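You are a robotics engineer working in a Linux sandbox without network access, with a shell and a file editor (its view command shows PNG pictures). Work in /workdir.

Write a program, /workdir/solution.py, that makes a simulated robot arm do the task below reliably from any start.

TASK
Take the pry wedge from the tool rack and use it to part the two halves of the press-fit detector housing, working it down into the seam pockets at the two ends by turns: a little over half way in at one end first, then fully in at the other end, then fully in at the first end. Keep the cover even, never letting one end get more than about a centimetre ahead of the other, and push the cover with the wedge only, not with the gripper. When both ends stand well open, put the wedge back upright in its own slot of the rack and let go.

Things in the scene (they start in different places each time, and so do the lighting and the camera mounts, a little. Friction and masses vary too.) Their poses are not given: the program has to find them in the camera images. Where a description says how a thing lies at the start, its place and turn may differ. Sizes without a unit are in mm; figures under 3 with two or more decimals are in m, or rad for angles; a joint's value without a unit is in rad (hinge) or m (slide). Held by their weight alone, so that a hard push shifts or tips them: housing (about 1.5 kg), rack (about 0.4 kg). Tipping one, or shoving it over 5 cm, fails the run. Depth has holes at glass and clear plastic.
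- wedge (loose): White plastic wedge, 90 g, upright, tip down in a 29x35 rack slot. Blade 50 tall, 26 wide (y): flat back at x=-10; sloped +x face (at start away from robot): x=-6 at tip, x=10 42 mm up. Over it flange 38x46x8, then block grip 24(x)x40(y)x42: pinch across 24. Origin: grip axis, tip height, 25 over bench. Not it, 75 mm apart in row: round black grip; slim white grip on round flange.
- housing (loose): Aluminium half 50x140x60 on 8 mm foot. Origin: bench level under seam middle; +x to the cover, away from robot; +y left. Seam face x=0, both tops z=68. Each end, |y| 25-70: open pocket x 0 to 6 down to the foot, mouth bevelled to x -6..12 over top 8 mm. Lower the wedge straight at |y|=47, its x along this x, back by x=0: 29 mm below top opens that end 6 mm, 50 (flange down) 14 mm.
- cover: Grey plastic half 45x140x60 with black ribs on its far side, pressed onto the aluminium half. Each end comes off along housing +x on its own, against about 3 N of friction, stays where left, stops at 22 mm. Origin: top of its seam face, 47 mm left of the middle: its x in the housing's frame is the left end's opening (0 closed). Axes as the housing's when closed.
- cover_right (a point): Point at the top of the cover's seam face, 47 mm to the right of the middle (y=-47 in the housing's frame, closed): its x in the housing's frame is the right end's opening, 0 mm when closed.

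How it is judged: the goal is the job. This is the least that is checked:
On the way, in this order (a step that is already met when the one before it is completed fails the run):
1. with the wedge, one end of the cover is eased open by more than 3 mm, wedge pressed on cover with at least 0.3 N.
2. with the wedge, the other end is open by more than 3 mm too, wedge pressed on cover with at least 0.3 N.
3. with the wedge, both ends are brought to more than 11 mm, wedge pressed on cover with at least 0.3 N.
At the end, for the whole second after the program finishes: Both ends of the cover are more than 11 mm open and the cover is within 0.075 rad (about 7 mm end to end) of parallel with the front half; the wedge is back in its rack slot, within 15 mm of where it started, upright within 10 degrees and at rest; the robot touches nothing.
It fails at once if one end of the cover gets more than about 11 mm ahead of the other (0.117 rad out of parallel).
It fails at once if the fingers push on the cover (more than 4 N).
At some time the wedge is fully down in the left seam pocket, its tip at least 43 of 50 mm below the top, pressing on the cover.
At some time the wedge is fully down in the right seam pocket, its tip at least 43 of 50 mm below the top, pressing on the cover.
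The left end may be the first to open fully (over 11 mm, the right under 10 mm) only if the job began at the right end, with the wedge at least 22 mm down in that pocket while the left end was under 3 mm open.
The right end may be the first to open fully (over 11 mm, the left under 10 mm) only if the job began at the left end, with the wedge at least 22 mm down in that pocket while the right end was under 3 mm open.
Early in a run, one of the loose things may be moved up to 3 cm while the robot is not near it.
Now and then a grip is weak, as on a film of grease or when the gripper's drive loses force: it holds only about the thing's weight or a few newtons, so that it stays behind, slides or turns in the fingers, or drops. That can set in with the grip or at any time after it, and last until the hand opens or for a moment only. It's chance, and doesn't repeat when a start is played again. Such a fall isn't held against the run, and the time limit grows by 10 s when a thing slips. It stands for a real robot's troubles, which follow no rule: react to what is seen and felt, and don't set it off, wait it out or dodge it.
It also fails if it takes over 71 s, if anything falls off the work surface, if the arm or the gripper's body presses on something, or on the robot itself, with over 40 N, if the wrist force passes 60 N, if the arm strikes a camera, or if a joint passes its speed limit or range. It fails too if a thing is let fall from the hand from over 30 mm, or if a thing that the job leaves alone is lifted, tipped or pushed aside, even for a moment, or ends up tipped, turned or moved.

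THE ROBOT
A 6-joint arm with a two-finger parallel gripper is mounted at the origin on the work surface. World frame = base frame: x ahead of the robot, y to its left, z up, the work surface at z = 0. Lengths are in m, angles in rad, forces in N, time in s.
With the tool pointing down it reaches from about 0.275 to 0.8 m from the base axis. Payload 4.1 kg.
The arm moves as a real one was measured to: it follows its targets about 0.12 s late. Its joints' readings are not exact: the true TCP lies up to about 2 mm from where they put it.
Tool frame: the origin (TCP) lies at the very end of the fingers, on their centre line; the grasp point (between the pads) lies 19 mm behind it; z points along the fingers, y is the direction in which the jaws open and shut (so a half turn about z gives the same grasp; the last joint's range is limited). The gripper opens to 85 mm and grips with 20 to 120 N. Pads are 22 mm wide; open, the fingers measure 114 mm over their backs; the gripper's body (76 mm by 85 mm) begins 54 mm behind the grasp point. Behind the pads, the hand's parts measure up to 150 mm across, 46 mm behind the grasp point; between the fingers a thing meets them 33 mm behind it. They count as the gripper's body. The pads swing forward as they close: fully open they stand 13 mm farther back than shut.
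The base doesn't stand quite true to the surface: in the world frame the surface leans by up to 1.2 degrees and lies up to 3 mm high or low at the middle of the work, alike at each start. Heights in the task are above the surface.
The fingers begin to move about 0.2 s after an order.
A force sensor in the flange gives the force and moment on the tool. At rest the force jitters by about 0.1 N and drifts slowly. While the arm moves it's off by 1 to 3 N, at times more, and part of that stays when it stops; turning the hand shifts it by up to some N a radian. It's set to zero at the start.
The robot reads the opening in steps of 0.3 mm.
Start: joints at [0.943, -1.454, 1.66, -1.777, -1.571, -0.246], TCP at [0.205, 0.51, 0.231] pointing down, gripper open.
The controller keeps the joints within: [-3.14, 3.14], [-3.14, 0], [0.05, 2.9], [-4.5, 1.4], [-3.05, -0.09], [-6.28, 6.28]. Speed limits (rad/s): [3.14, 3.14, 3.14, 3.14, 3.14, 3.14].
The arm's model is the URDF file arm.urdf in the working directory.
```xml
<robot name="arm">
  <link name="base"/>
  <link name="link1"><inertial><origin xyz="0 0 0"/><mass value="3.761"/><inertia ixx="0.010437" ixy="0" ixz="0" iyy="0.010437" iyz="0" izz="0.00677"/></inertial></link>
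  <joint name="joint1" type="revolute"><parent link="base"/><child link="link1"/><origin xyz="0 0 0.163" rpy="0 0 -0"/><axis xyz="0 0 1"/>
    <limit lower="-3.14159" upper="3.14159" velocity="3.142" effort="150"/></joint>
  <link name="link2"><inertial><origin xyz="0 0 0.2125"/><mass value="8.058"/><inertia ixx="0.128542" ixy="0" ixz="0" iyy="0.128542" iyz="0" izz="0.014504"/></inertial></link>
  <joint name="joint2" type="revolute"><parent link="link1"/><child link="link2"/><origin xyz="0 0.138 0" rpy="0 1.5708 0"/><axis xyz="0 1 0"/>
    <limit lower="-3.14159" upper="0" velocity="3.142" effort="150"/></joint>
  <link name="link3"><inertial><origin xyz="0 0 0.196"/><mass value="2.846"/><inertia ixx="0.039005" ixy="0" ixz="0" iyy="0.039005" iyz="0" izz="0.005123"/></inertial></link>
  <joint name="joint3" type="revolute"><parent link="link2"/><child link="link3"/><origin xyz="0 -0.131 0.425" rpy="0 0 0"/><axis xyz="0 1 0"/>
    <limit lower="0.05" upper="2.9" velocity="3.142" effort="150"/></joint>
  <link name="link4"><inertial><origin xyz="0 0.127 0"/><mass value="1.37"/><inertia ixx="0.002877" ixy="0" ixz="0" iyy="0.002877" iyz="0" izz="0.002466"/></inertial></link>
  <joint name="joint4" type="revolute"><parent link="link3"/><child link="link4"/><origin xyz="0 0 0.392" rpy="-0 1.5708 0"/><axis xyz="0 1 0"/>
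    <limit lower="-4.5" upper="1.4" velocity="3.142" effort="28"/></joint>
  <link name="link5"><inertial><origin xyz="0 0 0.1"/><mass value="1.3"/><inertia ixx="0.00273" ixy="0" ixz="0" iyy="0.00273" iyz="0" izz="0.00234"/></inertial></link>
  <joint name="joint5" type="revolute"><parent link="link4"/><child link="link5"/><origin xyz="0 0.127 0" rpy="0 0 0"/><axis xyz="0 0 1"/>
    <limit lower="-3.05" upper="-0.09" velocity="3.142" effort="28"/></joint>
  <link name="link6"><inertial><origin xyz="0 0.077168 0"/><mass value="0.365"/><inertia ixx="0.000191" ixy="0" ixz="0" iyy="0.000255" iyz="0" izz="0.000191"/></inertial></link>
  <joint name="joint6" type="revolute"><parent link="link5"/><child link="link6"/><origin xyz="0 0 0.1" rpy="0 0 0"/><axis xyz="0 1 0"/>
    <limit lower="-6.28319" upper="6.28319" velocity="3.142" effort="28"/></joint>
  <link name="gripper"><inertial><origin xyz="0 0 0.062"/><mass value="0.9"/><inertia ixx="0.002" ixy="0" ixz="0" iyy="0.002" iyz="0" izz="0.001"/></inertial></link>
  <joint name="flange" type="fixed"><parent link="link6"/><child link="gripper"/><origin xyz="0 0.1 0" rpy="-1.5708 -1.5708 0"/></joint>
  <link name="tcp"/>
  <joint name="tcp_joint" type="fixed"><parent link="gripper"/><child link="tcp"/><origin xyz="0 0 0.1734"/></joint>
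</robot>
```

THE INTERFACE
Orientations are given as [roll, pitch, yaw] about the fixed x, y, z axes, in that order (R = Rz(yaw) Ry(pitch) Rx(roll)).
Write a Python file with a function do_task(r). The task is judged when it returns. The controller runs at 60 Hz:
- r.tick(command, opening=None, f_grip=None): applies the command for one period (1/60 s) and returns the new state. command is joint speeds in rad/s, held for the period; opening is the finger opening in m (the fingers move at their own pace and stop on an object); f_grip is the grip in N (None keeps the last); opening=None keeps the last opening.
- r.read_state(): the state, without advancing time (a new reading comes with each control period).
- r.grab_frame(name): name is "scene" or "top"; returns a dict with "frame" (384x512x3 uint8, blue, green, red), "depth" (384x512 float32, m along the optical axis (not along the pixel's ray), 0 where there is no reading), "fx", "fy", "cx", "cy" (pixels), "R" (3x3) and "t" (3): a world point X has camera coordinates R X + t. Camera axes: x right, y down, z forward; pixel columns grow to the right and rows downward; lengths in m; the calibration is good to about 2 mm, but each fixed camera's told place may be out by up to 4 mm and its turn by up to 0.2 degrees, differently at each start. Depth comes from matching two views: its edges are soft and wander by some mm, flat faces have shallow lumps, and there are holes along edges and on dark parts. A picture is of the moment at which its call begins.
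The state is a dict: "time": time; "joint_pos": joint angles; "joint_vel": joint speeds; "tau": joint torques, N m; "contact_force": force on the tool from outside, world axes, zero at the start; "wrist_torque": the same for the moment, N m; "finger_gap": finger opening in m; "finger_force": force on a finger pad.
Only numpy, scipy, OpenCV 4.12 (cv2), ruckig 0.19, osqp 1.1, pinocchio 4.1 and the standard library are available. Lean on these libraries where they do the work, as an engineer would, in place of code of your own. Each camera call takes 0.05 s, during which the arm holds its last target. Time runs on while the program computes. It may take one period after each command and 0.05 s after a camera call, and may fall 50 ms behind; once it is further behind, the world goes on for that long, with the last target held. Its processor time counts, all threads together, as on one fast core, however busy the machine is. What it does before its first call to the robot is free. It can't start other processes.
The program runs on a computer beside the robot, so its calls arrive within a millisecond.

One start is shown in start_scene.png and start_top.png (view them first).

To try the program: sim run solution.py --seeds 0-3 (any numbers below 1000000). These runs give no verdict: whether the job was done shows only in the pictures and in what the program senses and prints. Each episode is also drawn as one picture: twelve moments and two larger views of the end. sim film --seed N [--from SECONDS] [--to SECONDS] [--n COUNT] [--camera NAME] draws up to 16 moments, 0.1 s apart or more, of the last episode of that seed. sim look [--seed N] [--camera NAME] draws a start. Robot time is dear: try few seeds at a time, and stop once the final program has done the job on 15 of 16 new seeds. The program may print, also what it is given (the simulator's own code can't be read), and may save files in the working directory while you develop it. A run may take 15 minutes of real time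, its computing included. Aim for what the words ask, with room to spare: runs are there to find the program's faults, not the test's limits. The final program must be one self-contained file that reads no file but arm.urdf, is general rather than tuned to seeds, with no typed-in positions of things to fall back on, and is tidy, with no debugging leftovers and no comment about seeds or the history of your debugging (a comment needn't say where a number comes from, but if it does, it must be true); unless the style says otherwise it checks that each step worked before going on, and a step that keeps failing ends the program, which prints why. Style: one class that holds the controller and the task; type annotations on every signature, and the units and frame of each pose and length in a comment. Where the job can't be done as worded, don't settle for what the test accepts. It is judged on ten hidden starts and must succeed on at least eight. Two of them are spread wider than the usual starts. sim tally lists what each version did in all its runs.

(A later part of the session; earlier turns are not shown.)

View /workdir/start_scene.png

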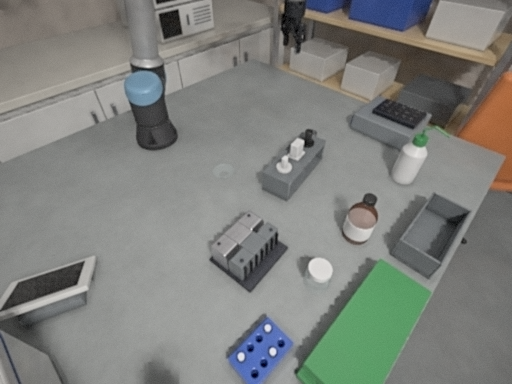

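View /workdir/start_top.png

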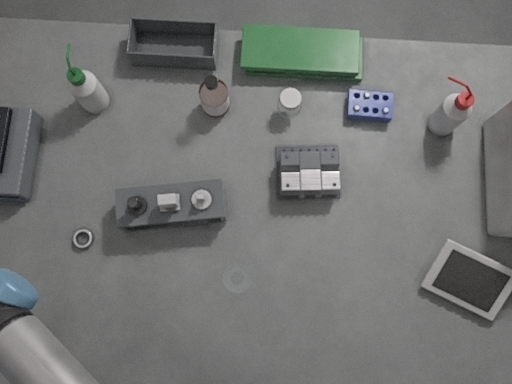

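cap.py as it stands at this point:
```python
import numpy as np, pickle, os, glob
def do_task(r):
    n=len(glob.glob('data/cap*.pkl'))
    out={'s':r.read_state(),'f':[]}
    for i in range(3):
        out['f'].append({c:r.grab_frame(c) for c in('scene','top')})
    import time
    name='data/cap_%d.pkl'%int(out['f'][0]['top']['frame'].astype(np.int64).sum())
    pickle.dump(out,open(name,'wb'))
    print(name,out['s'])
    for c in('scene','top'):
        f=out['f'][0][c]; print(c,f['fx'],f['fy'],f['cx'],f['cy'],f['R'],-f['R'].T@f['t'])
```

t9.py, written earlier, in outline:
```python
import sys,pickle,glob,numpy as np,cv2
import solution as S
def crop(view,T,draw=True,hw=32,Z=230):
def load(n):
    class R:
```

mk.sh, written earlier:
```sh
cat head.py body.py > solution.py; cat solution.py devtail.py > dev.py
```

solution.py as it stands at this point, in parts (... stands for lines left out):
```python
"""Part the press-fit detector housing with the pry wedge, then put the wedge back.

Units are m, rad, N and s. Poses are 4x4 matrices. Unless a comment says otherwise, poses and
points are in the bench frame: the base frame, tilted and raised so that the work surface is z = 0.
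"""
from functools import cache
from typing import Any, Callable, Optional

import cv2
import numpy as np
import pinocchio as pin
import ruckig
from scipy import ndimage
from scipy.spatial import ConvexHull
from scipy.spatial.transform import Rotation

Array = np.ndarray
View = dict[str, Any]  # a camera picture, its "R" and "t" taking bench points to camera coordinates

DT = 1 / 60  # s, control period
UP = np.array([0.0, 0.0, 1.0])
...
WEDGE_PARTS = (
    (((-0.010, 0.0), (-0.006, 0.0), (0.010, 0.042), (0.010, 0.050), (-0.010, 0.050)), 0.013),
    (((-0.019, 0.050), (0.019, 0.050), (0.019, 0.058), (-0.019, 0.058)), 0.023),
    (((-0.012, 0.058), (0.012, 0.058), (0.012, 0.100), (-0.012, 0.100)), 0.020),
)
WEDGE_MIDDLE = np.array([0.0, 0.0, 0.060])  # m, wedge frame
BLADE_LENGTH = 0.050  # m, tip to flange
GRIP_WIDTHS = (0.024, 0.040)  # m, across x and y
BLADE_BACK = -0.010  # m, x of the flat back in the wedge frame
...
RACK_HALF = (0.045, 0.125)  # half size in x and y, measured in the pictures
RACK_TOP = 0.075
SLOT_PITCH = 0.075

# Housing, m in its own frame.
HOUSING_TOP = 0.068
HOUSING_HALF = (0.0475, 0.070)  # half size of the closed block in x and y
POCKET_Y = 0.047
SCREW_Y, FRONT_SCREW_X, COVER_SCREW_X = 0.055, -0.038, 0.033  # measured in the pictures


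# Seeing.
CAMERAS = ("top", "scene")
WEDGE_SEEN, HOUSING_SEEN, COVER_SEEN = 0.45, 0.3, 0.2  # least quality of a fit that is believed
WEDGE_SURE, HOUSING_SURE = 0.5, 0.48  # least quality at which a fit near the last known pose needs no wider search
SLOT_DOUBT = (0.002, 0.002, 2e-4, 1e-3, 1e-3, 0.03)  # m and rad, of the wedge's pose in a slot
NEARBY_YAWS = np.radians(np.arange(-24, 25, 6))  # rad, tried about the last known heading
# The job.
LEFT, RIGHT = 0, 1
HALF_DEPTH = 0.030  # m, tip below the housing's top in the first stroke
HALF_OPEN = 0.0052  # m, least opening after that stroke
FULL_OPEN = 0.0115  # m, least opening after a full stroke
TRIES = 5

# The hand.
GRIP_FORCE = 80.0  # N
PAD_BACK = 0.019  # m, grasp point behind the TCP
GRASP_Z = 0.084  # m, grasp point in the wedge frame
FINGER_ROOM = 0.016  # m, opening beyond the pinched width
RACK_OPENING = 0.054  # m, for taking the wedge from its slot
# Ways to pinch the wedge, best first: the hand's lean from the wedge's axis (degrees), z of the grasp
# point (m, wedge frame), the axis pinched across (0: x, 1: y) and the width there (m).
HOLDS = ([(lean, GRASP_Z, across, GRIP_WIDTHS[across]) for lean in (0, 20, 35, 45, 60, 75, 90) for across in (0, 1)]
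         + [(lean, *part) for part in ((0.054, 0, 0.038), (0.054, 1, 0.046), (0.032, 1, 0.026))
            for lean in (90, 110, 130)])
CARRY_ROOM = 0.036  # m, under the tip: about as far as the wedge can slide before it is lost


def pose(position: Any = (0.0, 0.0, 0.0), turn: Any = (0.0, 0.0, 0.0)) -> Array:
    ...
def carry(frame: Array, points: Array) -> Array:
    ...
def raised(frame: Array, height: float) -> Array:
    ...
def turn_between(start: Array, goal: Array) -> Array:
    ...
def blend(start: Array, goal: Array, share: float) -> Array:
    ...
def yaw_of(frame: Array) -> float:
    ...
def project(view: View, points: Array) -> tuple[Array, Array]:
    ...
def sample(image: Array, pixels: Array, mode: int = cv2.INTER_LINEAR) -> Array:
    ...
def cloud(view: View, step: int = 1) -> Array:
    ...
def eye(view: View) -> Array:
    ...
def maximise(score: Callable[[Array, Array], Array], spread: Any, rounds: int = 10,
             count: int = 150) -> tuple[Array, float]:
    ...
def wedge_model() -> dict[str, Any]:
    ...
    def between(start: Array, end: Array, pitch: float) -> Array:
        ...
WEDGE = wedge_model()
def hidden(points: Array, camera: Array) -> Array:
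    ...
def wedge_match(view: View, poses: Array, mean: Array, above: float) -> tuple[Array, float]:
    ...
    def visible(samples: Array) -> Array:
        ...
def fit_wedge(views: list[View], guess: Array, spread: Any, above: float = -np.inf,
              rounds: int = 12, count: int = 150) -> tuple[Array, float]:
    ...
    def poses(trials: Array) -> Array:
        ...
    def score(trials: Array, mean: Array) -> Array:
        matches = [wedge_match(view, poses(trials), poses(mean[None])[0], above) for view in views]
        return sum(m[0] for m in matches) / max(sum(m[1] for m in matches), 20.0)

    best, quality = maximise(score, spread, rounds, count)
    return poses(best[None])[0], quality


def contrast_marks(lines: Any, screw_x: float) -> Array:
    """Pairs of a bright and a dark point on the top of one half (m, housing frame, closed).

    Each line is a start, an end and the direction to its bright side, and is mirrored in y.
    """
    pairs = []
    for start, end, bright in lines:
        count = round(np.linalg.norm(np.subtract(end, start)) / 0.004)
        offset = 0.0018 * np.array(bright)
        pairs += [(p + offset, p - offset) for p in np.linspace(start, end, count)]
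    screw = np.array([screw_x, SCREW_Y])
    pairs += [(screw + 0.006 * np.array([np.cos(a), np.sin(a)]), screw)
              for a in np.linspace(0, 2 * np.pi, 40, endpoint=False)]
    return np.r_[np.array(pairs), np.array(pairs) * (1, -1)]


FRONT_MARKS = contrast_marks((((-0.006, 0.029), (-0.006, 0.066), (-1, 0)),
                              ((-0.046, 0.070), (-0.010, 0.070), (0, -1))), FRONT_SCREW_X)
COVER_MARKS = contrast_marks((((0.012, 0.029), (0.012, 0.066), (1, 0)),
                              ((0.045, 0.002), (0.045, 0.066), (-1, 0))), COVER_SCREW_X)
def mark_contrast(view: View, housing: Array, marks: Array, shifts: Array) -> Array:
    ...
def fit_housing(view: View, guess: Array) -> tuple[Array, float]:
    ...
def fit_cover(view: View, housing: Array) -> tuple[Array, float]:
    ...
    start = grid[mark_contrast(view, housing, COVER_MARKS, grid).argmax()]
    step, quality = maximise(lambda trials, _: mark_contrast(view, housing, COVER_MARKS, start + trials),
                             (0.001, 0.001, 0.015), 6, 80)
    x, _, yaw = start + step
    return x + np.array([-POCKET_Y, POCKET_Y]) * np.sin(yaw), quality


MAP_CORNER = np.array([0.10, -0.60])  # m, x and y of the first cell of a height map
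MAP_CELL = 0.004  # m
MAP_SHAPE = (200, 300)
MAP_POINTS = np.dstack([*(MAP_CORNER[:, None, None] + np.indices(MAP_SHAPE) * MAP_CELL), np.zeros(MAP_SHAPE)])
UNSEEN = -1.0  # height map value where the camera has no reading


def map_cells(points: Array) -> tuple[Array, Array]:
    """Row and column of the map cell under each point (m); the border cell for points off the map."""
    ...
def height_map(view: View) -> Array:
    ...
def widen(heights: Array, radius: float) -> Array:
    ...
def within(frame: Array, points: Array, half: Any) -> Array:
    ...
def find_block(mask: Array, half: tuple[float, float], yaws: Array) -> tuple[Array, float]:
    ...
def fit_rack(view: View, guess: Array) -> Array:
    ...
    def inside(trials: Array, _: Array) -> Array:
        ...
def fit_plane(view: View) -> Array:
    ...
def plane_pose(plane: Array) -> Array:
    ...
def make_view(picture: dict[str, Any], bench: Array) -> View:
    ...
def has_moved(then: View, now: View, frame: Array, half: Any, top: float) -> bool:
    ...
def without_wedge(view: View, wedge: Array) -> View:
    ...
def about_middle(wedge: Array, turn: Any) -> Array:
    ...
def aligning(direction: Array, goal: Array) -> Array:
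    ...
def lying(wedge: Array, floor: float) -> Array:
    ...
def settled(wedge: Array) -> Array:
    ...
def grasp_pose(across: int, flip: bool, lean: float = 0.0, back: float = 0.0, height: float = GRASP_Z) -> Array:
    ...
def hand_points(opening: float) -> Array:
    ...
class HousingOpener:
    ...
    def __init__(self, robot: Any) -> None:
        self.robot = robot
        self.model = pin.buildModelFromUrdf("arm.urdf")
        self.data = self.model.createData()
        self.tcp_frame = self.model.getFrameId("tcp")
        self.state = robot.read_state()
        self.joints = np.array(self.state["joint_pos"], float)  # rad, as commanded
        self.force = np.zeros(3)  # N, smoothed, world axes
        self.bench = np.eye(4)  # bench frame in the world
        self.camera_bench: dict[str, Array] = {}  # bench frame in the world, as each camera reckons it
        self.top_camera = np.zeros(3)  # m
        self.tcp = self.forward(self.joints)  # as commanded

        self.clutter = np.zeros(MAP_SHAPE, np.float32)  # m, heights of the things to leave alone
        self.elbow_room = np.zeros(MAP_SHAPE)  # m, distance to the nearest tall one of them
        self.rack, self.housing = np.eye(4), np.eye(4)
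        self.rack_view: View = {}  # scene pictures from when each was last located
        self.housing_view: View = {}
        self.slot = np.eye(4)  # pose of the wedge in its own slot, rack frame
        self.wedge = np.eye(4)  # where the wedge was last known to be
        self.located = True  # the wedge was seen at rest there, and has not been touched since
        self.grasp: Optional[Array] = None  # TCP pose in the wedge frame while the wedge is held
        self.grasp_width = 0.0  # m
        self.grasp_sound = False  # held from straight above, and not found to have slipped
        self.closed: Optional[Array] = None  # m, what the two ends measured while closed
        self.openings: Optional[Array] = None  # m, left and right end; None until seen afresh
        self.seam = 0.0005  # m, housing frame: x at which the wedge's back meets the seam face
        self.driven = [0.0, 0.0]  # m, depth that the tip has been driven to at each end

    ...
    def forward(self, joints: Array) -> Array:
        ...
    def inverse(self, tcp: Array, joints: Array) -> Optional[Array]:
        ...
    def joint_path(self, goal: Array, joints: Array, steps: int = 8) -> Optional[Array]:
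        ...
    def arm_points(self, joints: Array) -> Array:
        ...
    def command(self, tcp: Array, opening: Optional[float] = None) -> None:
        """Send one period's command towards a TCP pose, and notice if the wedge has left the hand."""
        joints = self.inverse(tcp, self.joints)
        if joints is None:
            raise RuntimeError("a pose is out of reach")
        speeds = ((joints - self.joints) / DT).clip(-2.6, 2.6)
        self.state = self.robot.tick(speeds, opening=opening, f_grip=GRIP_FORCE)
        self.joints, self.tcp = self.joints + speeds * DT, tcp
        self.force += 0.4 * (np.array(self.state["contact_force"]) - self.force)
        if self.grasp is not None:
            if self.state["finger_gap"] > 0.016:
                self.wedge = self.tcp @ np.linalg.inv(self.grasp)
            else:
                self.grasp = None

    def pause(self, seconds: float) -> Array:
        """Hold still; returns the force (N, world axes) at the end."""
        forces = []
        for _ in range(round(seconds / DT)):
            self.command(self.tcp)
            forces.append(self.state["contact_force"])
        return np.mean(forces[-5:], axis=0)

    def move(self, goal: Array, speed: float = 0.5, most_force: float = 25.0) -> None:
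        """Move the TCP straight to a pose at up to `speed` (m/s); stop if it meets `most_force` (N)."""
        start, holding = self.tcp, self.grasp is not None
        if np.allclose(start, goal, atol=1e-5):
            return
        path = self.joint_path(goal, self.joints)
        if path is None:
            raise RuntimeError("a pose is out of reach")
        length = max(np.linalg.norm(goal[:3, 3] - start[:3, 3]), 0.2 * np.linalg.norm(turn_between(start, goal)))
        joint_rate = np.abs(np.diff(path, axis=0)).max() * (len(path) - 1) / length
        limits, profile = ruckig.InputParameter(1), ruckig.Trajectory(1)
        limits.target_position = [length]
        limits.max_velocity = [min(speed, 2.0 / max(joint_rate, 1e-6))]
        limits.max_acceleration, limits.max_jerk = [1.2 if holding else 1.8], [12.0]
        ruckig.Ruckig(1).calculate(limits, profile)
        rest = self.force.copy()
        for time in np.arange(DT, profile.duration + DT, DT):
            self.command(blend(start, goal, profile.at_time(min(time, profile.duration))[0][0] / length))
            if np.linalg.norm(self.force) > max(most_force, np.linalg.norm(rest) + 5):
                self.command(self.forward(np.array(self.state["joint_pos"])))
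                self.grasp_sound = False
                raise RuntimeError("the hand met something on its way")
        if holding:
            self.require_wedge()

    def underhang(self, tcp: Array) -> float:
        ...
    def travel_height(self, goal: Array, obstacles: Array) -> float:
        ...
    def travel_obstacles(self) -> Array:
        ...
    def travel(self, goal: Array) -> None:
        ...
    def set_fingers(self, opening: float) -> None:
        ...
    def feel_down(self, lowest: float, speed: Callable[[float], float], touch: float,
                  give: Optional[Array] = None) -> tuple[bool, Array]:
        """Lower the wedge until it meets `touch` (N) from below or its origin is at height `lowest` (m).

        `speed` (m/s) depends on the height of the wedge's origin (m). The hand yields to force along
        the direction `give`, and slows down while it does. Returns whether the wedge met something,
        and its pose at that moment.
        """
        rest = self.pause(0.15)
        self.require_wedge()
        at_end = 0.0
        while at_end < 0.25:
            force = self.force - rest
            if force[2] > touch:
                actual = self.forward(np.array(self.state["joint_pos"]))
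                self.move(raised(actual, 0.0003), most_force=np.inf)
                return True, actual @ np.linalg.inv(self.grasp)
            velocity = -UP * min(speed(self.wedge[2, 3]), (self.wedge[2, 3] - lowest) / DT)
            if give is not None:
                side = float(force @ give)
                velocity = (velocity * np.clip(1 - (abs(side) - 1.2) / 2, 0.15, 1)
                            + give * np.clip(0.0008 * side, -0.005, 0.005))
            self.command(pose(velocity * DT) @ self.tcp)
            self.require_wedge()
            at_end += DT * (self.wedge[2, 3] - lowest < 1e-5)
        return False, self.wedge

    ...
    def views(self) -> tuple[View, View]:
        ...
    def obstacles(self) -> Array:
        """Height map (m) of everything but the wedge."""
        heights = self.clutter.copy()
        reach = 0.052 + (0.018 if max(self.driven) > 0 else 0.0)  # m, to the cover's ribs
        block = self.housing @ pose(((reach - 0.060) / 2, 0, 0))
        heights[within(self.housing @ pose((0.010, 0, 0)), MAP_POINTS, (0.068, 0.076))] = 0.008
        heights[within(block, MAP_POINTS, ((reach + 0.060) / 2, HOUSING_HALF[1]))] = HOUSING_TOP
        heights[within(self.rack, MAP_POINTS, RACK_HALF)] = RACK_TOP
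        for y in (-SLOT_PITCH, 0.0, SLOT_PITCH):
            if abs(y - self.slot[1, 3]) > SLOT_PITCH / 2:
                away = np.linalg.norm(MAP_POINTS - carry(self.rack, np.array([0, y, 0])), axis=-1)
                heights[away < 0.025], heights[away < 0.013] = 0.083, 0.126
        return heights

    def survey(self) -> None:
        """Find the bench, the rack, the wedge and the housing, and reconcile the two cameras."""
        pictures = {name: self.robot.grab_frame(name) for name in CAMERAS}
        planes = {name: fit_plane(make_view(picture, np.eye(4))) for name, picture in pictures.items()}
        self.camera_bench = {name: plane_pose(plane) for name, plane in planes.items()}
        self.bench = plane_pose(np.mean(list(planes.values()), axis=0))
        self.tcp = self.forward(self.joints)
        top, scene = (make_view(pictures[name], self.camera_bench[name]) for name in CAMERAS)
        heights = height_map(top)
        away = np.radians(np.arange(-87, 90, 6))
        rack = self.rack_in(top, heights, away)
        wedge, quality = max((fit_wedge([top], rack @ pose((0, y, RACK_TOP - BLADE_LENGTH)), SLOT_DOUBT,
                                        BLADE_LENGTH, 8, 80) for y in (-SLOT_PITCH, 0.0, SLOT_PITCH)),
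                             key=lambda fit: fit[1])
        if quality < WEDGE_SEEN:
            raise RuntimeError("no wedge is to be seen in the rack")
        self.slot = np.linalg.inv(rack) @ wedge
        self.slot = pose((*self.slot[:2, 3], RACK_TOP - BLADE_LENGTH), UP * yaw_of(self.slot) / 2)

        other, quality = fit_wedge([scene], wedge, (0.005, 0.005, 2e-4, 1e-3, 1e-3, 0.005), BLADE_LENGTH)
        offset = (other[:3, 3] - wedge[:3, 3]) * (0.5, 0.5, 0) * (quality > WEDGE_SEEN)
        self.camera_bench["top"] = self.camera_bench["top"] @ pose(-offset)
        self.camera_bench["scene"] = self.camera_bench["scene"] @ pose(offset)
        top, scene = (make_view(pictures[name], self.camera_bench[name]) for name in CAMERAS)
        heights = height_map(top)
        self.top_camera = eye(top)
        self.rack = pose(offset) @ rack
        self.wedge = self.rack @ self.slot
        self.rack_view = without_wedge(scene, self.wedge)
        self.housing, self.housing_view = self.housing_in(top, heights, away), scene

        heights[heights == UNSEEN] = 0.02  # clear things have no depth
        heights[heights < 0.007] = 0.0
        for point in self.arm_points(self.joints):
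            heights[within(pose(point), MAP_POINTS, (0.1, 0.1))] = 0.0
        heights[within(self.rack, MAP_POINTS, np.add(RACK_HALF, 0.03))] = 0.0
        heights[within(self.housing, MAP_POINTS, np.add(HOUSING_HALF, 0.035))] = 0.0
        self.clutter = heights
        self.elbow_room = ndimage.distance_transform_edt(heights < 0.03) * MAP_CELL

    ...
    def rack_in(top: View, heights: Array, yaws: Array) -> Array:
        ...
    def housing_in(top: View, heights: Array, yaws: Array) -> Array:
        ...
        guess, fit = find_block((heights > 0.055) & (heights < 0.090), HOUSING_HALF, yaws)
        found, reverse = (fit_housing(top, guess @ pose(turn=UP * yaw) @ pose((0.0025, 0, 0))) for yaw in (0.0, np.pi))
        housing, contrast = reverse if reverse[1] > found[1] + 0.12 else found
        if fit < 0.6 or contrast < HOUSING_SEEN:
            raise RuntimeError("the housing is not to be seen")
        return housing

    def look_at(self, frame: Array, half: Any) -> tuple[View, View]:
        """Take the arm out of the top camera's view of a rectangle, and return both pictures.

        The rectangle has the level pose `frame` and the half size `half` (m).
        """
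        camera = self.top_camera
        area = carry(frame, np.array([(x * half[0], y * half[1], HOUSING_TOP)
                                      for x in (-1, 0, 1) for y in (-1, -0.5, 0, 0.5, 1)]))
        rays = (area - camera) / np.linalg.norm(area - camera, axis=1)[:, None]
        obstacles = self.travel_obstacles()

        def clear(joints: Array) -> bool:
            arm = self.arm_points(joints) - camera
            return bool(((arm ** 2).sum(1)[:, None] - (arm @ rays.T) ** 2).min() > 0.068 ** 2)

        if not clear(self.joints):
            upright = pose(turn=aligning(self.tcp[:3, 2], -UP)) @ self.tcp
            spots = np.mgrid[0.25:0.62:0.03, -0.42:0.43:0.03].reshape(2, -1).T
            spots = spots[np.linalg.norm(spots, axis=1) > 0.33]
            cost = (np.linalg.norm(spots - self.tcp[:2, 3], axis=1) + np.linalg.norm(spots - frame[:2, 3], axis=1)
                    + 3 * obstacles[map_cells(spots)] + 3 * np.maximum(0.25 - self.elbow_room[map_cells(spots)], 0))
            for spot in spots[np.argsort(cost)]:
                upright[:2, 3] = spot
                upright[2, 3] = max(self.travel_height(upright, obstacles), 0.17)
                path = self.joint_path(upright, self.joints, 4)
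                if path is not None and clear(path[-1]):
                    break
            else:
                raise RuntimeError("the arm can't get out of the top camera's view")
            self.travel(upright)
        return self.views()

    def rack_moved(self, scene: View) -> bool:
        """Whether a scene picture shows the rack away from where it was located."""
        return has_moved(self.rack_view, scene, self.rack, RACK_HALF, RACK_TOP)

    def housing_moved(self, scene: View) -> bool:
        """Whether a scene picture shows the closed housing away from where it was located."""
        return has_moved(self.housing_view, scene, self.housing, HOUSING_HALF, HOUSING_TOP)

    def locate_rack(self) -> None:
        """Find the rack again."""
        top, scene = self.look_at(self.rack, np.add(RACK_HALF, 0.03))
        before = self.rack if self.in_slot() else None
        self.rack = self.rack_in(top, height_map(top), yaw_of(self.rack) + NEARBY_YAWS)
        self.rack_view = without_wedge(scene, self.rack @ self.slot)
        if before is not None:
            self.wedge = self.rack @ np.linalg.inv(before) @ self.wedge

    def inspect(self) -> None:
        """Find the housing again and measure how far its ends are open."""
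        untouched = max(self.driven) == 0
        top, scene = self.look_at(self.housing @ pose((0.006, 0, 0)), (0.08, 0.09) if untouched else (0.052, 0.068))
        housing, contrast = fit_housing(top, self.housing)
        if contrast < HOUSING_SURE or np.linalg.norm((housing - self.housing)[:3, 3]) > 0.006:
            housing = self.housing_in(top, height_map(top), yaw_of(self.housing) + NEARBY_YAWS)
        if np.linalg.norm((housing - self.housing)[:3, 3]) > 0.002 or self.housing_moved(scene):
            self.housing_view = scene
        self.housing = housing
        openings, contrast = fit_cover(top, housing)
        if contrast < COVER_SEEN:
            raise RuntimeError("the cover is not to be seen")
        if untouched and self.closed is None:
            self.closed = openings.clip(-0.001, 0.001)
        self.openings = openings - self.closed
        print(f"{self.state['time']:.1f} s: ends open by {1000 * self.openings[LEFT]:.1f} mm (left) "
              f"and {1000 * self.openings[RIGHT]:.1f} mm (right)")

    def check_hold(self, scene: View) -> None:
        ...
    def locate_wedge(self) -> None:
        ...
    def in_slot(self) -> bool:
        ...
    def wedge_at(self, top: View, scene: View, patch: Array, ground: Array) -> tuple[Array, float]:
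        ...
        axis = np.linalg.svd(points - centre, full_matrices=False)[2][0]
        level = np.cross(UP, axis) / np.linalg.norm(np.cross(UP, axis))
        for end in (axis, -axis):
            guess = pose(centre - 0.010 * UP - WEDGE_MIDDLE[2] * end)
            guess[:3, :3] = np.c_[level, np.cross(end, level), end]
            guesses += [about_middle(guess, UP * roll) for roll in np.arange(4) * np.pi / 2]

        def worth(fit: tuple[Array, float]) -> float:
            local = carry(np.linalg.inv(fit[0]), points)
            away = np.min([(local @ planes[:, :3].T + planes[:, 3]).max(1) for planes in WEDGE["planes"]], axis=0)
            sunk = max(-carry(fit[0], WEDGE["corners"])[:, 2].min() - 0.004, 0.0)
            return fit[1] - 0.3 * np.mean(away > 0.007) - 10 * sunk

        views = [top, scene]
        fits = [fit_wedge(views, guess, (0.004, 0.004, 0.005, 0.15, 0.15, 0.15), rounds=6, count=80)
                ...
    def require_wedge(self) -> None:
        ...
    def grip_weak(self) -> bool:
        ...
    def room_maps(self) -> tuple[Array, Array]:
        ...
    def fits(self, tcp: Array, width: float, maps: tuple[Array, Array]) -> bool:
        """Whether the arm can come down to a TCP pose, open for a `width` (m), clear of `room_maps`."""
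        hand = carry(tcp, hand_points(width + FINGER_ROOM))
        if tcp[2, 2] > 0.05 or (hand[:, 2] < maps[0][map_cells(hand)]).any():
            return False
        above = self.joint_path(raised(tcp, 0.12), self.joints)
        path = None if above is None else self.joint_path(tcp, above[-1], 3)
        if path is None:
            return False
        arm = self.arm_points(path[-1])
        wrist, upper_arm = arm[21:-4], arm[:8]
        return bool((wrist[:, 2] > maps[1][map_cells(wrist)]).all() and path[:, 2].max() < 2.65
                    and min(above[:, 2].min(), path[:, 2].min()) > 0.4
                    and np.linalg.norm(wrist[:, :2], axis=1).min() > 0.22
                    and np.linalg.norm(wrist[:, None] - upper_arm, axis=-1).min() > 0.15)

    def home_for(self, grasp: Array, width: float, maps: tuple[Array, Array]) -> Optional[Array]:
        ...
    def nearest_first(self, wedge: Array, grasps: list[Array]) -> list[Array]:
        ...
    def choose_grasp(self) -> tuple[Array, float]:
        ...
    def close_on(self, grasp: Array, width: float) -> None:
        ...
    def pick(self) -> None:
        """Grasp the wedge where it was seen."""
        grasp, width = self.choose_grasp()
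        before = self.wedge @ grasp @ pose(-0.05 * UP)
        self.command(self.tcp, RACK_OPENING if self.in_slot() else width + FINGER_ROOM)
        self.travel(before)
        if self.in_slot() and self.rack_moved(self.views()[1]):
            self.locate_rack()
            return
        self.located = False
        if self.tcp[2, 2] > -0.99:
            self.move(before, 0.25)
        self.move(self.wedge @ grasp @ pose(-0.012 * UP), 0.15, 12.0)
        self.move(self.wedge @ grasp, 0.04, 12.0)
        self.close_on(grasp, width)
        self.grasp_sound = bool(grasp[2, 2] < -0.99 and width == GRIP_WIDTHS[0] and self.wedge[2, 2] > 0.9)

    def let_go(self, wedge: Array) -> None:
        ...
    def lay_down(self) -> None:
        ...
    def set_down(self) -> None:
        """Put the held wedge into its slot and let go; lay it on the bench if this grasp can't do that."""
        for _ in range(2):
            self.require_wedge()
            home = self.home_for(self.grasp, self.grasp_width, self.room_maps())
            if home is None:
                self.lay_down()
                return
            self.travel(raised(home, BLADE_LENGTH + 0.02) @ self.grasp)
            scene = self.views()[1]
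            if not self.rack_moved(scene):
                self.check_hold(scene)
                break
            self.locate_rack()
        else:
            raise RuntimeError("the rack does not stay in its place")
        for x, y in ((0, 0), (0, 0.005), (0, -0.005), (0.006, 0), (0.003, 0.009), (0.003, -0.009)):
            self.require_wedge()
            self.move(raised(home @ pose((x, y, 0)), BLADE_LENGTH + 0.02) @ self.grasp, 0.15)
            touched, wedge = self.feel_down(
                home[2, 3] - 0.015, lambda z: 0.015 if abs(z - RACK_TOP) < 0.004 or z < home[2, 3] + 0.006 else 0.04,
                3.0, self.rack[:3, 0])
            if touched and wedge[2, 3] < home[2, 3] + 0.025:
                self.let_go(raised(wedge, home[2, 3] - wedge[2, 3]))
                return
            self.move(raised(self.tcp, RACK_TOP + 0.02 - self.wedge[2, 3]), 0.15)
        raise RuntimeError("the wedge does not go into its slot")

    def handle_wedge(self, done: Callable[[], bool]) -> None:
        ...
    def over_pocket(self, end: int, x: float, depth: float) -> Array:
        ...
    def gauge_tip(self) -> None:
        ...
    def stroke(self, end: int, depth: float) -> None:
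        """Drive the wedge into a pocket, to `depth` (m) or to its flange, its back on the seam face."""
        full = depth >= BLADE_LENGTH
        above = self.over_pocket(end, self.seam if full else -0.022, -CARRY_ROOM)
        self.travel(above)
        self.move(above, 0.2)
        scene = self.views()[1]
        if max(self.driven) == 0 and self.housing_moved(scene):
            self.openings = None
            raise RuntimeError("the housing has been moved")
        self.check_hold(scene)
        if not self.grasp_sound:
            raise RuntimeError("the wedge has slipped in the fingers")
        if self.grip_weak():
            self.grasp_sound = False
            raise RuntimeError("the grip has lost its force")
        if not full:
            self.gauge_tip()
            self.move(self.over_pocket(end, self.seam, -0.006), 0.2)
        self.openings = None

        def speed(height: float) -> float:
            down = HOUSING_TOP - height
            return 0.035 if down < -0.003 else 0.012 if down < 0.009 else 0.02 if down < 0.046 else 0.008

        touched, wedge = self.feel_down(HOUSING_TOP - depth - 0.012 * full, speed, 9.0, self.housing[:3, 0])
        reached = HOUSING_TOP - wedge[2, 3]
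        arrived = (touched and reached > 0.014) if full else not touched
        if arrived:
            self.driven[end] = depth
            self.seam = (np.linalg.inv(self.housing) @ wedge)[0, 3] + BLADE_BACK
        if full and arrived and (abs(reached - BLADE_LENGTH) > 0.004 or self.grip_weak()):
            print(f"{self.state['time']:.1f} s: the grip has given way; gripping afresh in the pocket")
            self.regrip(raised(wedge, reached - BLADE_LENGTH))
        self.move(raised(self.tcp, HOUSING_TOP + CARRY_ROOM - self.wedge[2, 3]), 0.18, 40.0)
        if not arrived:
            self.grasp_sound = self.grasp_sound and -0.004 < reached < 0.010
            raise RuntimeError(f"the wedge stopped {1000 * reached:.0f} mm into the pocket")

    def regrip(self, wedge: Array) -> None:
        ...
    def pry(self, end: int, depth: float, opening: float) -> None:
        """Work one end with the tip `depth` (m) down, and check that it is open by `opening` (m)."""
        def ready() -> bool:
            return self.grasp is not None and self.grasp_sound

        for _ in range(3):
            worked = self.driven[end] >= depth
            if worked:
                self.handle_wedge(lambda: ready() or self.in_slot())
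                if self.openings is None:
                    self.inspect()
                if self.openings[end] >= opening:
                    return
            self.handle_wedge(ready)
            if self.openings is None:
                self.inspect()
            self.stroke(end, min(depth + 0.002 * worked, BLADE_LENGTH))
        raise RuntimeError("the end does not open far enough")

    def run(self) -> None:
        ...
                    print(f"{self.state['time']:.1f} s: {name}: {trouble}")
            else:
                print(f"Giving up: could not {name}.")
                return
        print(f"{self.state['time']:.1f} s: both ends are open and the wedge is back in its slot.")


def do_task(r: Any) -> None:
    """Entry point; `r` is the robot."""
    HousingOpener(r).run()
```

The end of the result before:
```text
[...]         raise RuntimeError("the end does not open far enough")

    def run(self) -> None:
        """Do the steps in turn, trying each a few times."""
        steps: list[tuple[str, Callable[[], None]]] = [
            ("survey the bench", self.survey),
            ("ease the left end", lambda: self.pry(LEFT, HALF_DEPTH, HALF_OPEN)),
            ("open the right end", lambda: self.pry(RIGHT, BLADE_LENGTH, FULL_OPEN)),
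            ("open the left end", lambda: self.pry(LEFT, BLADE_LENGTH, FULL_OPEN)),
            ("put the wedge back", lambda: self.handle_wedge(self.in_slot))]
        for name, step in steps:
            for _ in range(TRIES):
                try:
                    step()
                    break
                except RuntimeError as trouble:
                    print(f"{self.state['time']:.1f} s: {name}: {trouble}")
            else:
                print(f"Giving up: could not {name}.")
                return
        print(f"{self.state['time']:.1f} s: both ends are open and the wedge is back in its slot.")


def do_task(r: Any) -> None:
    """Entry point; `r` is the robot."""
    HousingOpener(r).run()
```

```bash
cd /workdir; python3 - <<'E'
import re
s=open('body.py').read()
def rep(a,b):
    global s
    assert a in s,a
    s=s.replace(a,b)
old=s[s.index("    def rack_moved"):s.index("    def inspect")]
rep(old,'''    def follow_rack(self, scene: View) -> bool:
        """If a scene picture shows that the rack has been moved, find it again; returns whether it had."""
        if not has_moved(self.rack_view, scene, self.rack, RACK_HALF, RACK_TOP):
            return False
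        top, _ = self.look_at(self.rack, np.add(RACK_HALF, 0.03))
        rack = self.rack_in(top, height_map(top), yaw_of(self.rack) + NEARBY_YAWS)
        if self.in_slot():
            self.wedge = rack @ np.linalg.inv(self.rack) @ self.wedge
        self.rack, self.rack_view = rack, without_wedge(scene, rack @ self.slot)
        return True

''')
rep('''        if self.in_slot() and self.rack_moved(self.views()[1]):
            self.locate_rack()
            return
''','''        if self.in_slot() and self.follow_rack(self.views()[1]):
            return
''')
rep('"""Grasp the wedge where it was seen."""','"""Grasp the wedge where it was seen, unless it turns out to have been moved with the rack."""')
rep('''            if not self.rack_moved(scene):
                self.check_hold(scene)
                break
            self.locate_rack()
''','''            if not self.follow_rack(scene):
                self.check_hold(scene)
                break
''')
rep(" > 0.002 or self.housing_moved(scene):"," > 0.002:")
rep('''self.housing_moved(scene):
            self.openings = None
''','''has_moved(self.housing_view, scene, self.housing, HOUSING_HALF, HOUSING_TOP):
            self.housing_view, self.openings = scene, None
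''')
rep('''            self.grasp_sound = self.grasp_sound and -0.004 < reached < 0.010
''','''            at_mouth = -0.004 < reached < 0.010
            self.grasp_sound = self.grasp_sound and at_mouth
            if at_mouth and max(self.driven) == 0:  # look for the mouth farther out, on either side by turns
                self.misses += 1
                self.seam += 0.005 * self.misses * (-1) ** self.misses
''')
rep("        self.driven = [0.0, 0.0]","        self.misses = 0  # times that the tip has missed the first pocket's mouth\n        self.driven = [0.0, 0.0]")
# names for numbers
rep('self.state["finger_gap"] > 0.016','self.state["finger_gap"] > EMPTY_GAP')
rep("self.seam if full else -0.022","self.seam if full else GAUGE_X")
rep("(touched and reached > 0.014) if full else not touched","(touched and reached > 0.014) if full else not touched  # past the mouth, only the flange stops it")
rep("speeds = ((joints - self.joints) / DT).clip(-2.6, 2.6)","speeds = ((joints - self.joints) / DT).clip(-JOINT_SPEED, JOINT_SPEED)")
rep("min(speed, 2.0 / max(joint_rate","min(speed, 0.75 * JOINT_SPEED / max(joint_rate")
rep("            if give is not None:\n","            if give is not None:  # 0.8 mm/s sideways per N; the descent slows from 1.2 N on\n")
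rep("wrist, upper_arm = arm[21:-4], arm[:8]","wrist, upper_arm = arm[21:-4], arm[:8]  # the first is from the forearm's far end to the flange")
rep("        for x, y in ((0, 0), (0, 0.005), (0, -0.005), (0.006, 0), (0.003, 0.009), (0.003, -0.009)):","        for x, y in SLOT_SEARCH:")
rep('''        self.slot = np.linalg.inv(rack) @ wedge
        self.slot = pose((*self.slot[:2, 3], RACK_TOP - BLADE_LENGTH), UP * yaw_of(self.slot) / 2)

''','''        seen = np.linalg.inv(rack) @ wedge  # its heading is averaged with the rack's
        self.slot = pose((*seen[:2, 3], RACK_TOP - BLADE_LENGTH), UP * yaw_of(seen) / 2)

        # The cameras' errors are independent: shift both so that they meet half way, at the wedge.
''')
rep("        heights[heights == UNSEEN] = 0.02","        # What is left without the bench, the arm, the rack and the housing is to be left alone.\n        heights[heights == UNSEEN] = 0.02")
rep('''        def speed(height: float) -> float:
            down''','''        def speed(height: float) -> float:
            """Speed (m/s) at a tip height (m): slow at the mouth and where the flange lands."""
            down''')
rep('''        def clear(joints: Array) -> bool:
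''','''        def clear(joints: Array) -> bool:
            """Whether the arm at these joint angles (rad) stays off the lines of sight."""
''')
rep('''        def worth(fit: tuple[Array, float]) -> float:
''','''        def worth(fit: tuple[Array, float]) -> float:
            """Quality of a fit, less for points that it leaves out and for sinking into the bench."""
''')
rep('''        def ready() -> bool:
''','''        def ready() -> bool:
            """Whether the wedge is held fit for prying."""
''')
rep("            spots = np.mgrid[0.25:0.62:0.03","            # Places (m) to wait at, best if near, over bare bench and far from the things to leave alone.\n            spots = np.mgrid[0.25:0.62:0.03")
rep("heights[away < 0.025], heights[away < 0.013] = 0.083, 0.126","heights[away < 0.025], heights[away < 0.013] = 0.083, 0.126  # m, another tool's flange and grip")
rep("speed: float = 0.5, most_force","speed: float = 0.25, most_force")
rep("def look_at(self, frame: Array, half: Any)","def look_at(self, frame: Array, half: ArrayLike)")
rep("np.array([(x * half[0], y * half[1], HOUSING_TOP)","np.array([(*np.multiply(half, (x, y)), HOUSING_TOP)")
open('body.py','w').write(s)

s=open('head.py').read()
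rep("import ruckig\n","import ruckig\nfrom numpy.typing import ArrayLike\n")
for n in("position","turn","spread","half"): s=s.replace(n+": Any",n+": ArrayLike")
rep("lines: Any","lines: tuple")
rep("# measured in the pictures\n\n\n# Seeing","# measured in the pictures\n\n# Seeing")
rep("TRIES = 5\n","""GAUGE_X = -0.022  # m, housing frame: the wedge's back when its tip is touched on the aluminium half
SLOT_SEARCH = ((0, 0), (0, 0.005), (0, -0.005), (0.006, 0), (0.003, 0.009), (0.003, -0.009))  # m, wedge frame
TRIES = 5  # of each step
""")
rep("# The hand.\n","# The arm and the hand.\nJOINT_SPEED = 2.6  # rad/s, the most that is ordered\n")
rep("RACK_OPENING = 0.054  # m, for taking the wedge from its slot\n","RACK_OPENING = 0.054  # m, for taking the wedge from its slot\nEMPTY_GAP = 0.016  # m, below which the fingers hold nothing\n")
rep("the base frame, tilted and raised so that the work surface is z = 0.\n","""the base frame, tilted and raised so that the work surface is z = 0.

The cameras give the places of things to a few mm, and touch gives the rest: the tip's height from the
housing's top, and the seam face from yielding sideways while the wedge goes down. After each stroke
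the top camera measures both openings. A wedge that slips or drops is found and grasped again.
""")
# group the functions
i=s.index("def pose(");top,rest=s[:i],s[i:]
blocks=[b.strip('\n') for b in re.split(r'\n\n\n',rest) if b.strip()]
def name(b):
    m=re.search(r'^def (\w+)',b,re.M);return m.group(1) if m else b.split()[0]
B={name(b):b for b in blocks}
groups=[("poses","pose carry raised turn_between aligning blend yaw_of within"),
("pictures","make_view project sample cloud eye fit_plane plane_pose has_moved maximise"),
("height maps and the rack","map_cells height_map widen find_block fit_rack"),
("the housing","contrast_marks FRONT_MARKS mark_contrast fit_housing fit_cover"),
("the wedge and its grasps","wedge_model WEDGE hidden wedge_match fit_wedge without_wedge about_middle lying settled grasp_pose hand_points")]
out=top.rstrip('\n')+"\n\n# Height maps: a grid over the bench.\n"+B.pop('MAP_CORNER')+"\n\n\n"
for t,ns in groups:
    out+="# "+"-"*68+" "+t+"\n\n"
    for n in ns.split(): out+=B.pop(n)+"\n\n\n"
assert not B,B.keys()
open('head.py','w').write(out)
s=open('devtail.py').read()
s=s[:s.index("    def locate_rack")]+"    def follow_rack(s,v):\n        a=s.rack;o=super().follow_rack(v)\n        if o:print('   rack relocated',np.round((s.rack-a)[:2,3]*1e3,1))\n        return o\n"+s[s.index("def do_task"):]
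open('devtail.py','w').write(s)
E
sh mk.sh; awk 'length>120{print FILENAME": "FNR}' solution.py
(cat solution.py; cat <<'E'

def do_task(r):
    global fit_wedge,fit_housing,find_block
    Q=[]
    def wrap(f,n):
        def g(*a,**k):o=f(*a,**k);Q.append(n+'%.2f'%o[1]);return o
        return g
    fit_wedge,fit_housing,find_block=wrap(fit_wedge,'w'),wrap(fit_housing,'h'),wrap(find_block,'b')
    a=HousingOpener(r);a.survey()
    p=r.grab_frame('top');o,q=fit_cover(make_view(p,a.camera_bench['top']),a.housing)
    off=(a.camera_bench['scene']-a.camera_bench['top'])[:2,3]
    print('S',*Q,'c%.2f'%q,np.round(o*1e3,1),'off',np.round(off*1e3),'slot',np.round(a.slot[:2,3]*1e3),'R',np.round(a.rack[:2,3],2),round(np.degrees(yaw_of(a.rack))),'H',np.round(a.housing[:2,3],2),round(np.degrees(yaw_of(a.housing))))
E
) > surv.py; sim run surv.py --seeds 100-129 | grep -E " S |rror|stopped"
```

```text
    S b0.86 w0.63 w0.37 w0.38 w0.67 b0.83 h0.55 h0.29 c0.36 [ 0.8 -0.1] off [4. 5.] slot [ -1. -75.] R [ 0.55 -0.27] 13 H [0.5  0.23] -13
    S b0.90 w0.41 w0.38 w0.66 w0.61 b0.90 h0.63 h0.37 c0.44 [-0.7  0. ] off [-0.  1.] slot [-2. 76.] R [0.69 0.09] -5 H [ 0.53 -0.09] 2
    S b0.92 w0.36 w0.38 w0.62 w0.64 b0.88 h0.66 h0.31 c0.42 [ 0.3 -0.4] off [-4. -5.] slot [-1. 76.] R [ 0.53 -0.11] 3 H [0.64 0.17] -6
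    S b0.89 w0.64 w0.39 w0.38 w0.64 b0.86 h0.65 h0.34 c0.42 [-0.3  0. ] off [ -1. -13.] slot [ -2. -76.] R [0.65 0.05] 8 H [ 0.5  -0.09] 10
    S b0.94 w0.67 w0.39 w0.37 w0.70 b0.86 h0.61 h0.35 c0.44 [-0.5  0.4] off [ 6. -1.] slot [ -1. -74.] R [ 0.66 -0.22] -9 H [0.61 0.09] -11
    S b0.89 w0.61 w0.33 w0.37 w0.68 b0.86 h0.66 h0.32 c0.28 [-1.2 -3.3] off [-1. -8.] slot [  1. -75.] R [ 0.6  -0.25] 17 H [0.66 0.21] 0
    S b0.87 w0.41 w0.61 w0.38 w0.61 b0.89 h0.63 h0.37 c0.45 [-0.2 -0.3] off [-3. -1.] slot [-1. -1.] R [0.53 0.24] 23 H [ 0.49 -0.09] -1
    S b0.87 w0.63 w0.36 w0.34 w0.64 b0.84 h0.59 h0.38 c0.43 [-0.5  0.6] off [6. 1.] slot [ -1. -76.] R [ 0.55 -0.19] 37 H [0.66 0.1 ] 6
    S b0.87 w0.64 w0.37 w0.35 w0.65 b0.89 h0.65 h0.31 c0.43 [-0.9 -0.6] off [-0. -0.] slot [ -2. -75.] R [ 0.44 -0.16] 19 H [0.48 0.26] -5
    S b0.87 w0.64 w0.39 w0.36 w0.59 b0.89 h0.66 h0.33 c0.42 [-0.2 -0.9] off [ 0. 15.] slot [ -3. -78.] R [0.43 0.24] 23 H [ 0.47 -0.15] -5
    S b0.92 w0.67 w0.36 w0.36 w0.63 b0.87 h0.70 h0.34 c0.40 [-0.8  0.1] off [9. 2.] slot [  1. -76.] R [0.62 0.29] 8 H [ 0.58 -0.25] 0
    S b0.89 w0.37 w0.38 w0.63 w0.62 b0.85 h0.62 h0.37 c0.40 [-0.2 -0.2] off [0. 5.] slot [-1. 72.] R [ 0.51 -0.19] -5 H [0.51 0.05] 4
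    S b0.91 w0.63 w0.37 w0.37 w0.66 b0.91 h0.60 h0.31 c0.41 [-0.8 -0.1] off [ 3. -7.] slot [ -1. -72.] R [ 0.5 -0.2] -2 H [0.48 0.2 ] -14
    S b0.86 w0.38 w0.63 w0.43 w0.63 b0.89 h0.55 h0.25 c0.36 [-0.7 -0.2] off [-5. -3.] slot [-1.  0.] R [ 0.57 -0.13] -18 H [0.49 0.23] 3
    S b0.90 w0.39 w0.37 w0.65 w0.61 b0.83 h0.59 h0.36 c0.46 [-0.2 -0.5] off [3. 5.] slot [-1. 73.] R [0.52 0.09] -26 H [ 0.47 -0.17] 6
    S b0.88 w0.36 w0.36 w0.60 w0.58 b0.83 h0.66 h0.20 c0.32 [-1.7 -0.6] off [ 9. -7.] slot [-1. 74.] R [0.46 0.09] -13 H [ 0.62 -0.09] 9
    S b0.88 w0.38 w0.36 w0.66 w0.66 b0.88 h0.61 h0.28 c0.36 [0.3 0.1] off [ 2. -2.] slot [-1. 76.] R [ 0.58 -0.23] -25 H [0.55 0.13] 13
    S b0.87 w0.38 w0.62 w0.37 w0.68 b0.87 h0.61 h0.35 c0.45 [-0.  -0.2] off [-0. -9.] slot [-0. -1.] R [ 0.53 -0.27] -1 H [0.49 0.27] -4
    S b0.86 w0.40 w0.36 w0.66 w0.53 b0.88 h0.56 h0.34 c0.42 [-0.4 -0.6] off [-2. -3.] slot [-1. 75.] R [0.55 0.31] 1 H [ 0.62 -0.29] -8
    S b0.90 w0.37 w0.68 w0.42 w0.66 b0.85 h0.62 h0.40 c0.46 [-1.2  0.1] off [ 0. -8.] slot [-1. -0.] R [ 0.64 -0.13] -10 H [0.68 0.1 ] -11
    S b0.91 w0.38 w0.34 w0.60 w0.60 b0.87 h0.61 h0.42 c0.46 [-0.7 -0.9] off [3. 1.] slot [-1. 74.] R [ 0.67 -0.15] 16 H [0.55 0.11] 4
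    S b0.89 w0.35 w0.36 w0.62 w0.65 b0.88 h0.62 h0.25 c0.39 [-1.1 -0.7] off [6. 4.] slot [-0. 76.] R [ 0.48 -0.2 ] -11 H [0.51 0.23] 2
    S b0.88 w0.35 w0.62 w0.38 w0.66 b0.91 h0.64 h0.25 c0.23 [-2.6 -2.1] off [ 6. -0.] slot [-1.  1.] R [ 0.5  -0.16] 6 H [0.65 0.15] -9
    S b0.90 w0.39 w0.35 w0.57 w0.61 b0.87 h0.62 h0.34 c0.47 [-0.3 -0.6] off [-3. -2.] slot [ 1. 77.] R [0.65 0.18] -16 H [ 0.5  -0.14] -8
    S b0.89 w0.67 w0.37 w0.40 w0.60 b0.84 h0.65 h0.36 c0.43 [-0.5 -0.3] off [-4.  5.] slot [ -0. -77.] R [0.63 0.25] 10 H [ 0.63 -0.07] 7
    S b0.90 w0.37 w0.72 w0.37 w0.61 b0.90 h0.55 h0.30 c0.37 [-0.4 -0.6] off [-0. -3.] slot [-2.  0.] R [ 0.43 -0.05] -1 H [0.64 0.26] -9
    S b0.91 w0.36 w0.60 w0.34 w0.68 b0.86 h0.63 h0.20 c0.34 [-0.1 -1.7] off [3. 1.] slot [-2. -1.] R [ 0.58 -0.22] 10 H [0.56 0.13] 14
    S b0.90 w0.39 w0.36 w0.59 w0.61 b0.88 h0.56 h0.26 c0.36 [-0.8 -0.3] off [-6. -3.] slot [-0. 75.] R [ 0.51 -0.15] 4 H [0.41 0.14] 11
    S b0.89 w0.38 w0.62 w0.35 w0.57 b0.92 h0.61 h0.31 c0.39 [-0.5 -0.3] off [-1.  4.] slot [-1. -1.] R [0.51 0.23] 23 H [ 0.47 -0.25] -3
    S b0.95 w0.40 w0.36 w0.62 w0.61 b0.84 h0.57 h0.34 c0.41 [-0.1 -0.8] off [ 2. -0.] slot [-1. 73.] R [0.56 0.09] -21 H [ 0.53 -0.24] 12
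```

```bash
cd /workdir; for s in 103 105 109 115 122 126; do n=$(sim run cap.py --seeds $s | grep -o 'data/cap_[0-9]*.pkl'); mv $n data/s$s.pkl; done
cat > t13.py <<'E'
import pickle,numpy as np,cv2,solution as S
from t9 import crop
class Fake:
    def __init__(s,d):s.d=d
    def read_state(s):return s.d['s']
    def grab_frame(s,n):return s.d['f'][0][n]
def rect(v,Hh):
    X,Y=np.meshgrid(np.arange(.075,-.06,-.0005),np.arange(.08,-.08,-.0005),indexing='ij')
    im=S.sample(v['grey'],S.project(v,S.carry(Hh,np.dstack([X,Y,X*0+.068])))[0],cv2.INTER_CUBIC);im=cv2.cvtColor(np.clip(im,0,255).astype(np.uint8),8)
    for x,y in[(-.038,.055),(-.038,-.055),(.033,.055),(.033,-.055),(.012,.047),(.012,-.047),(-.006,.047),(-.006,-.047),(.045,.047),(.045,-.047)]:cv2.circle(im,(int((.08-y)/.0005),int((.075-x)/.0005)),1,(0,0,255),-1)
    return im
if __name__=='__main__':
  cols=[]
  for n in(103,105,109,115,122,126):
    d=pickle.load(open(f'data/s{n}.pkl','rb'));a=S.HousingOpener(Fake(d));a.survey()
    V=[S.make_view(d['f'][0][c],a.camera_bench[c]) for c in S.CAMERAS]
    print(n,(a.camera_bench['scene']-a.camera_bench['top'])[:3,3]*1e3,(S.fit_housing(V[1],a.housing)[0]-a.housing)[:2,3]*1e3)
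    cols.append(np.vstack([rect(v,a.housing) for v in V]+[crop(v,a.wedge,hw=22,Z=320) for v in V]))
  cv2.imwrite('H.png',np.hstack(cols))
E
python3 t13.py
```

View /workdir/H.png

```text
103 [ -1.57264345 -13.78704886  -2.5002251 ] [-0.87568169  1.51454107]
105 [ 1.18760294 -7.45715382  4.33789922] [-2.69027382  1.02114137]
109 [ 2.37425535 12.45199502 -4.87538823] [-3.49361075 -1.98751378]
115 [ 7.9373925  -8.91227503 -0.86237862] [-0.6095369   2.65030124]
122 [ 5.21331522 -0.19071721 -5.22535579] [-0.01830929  2.34957237]
126 [ 2.49017016  1.00654282 -4.68141357] [-1.31120832  2.17686267]
```

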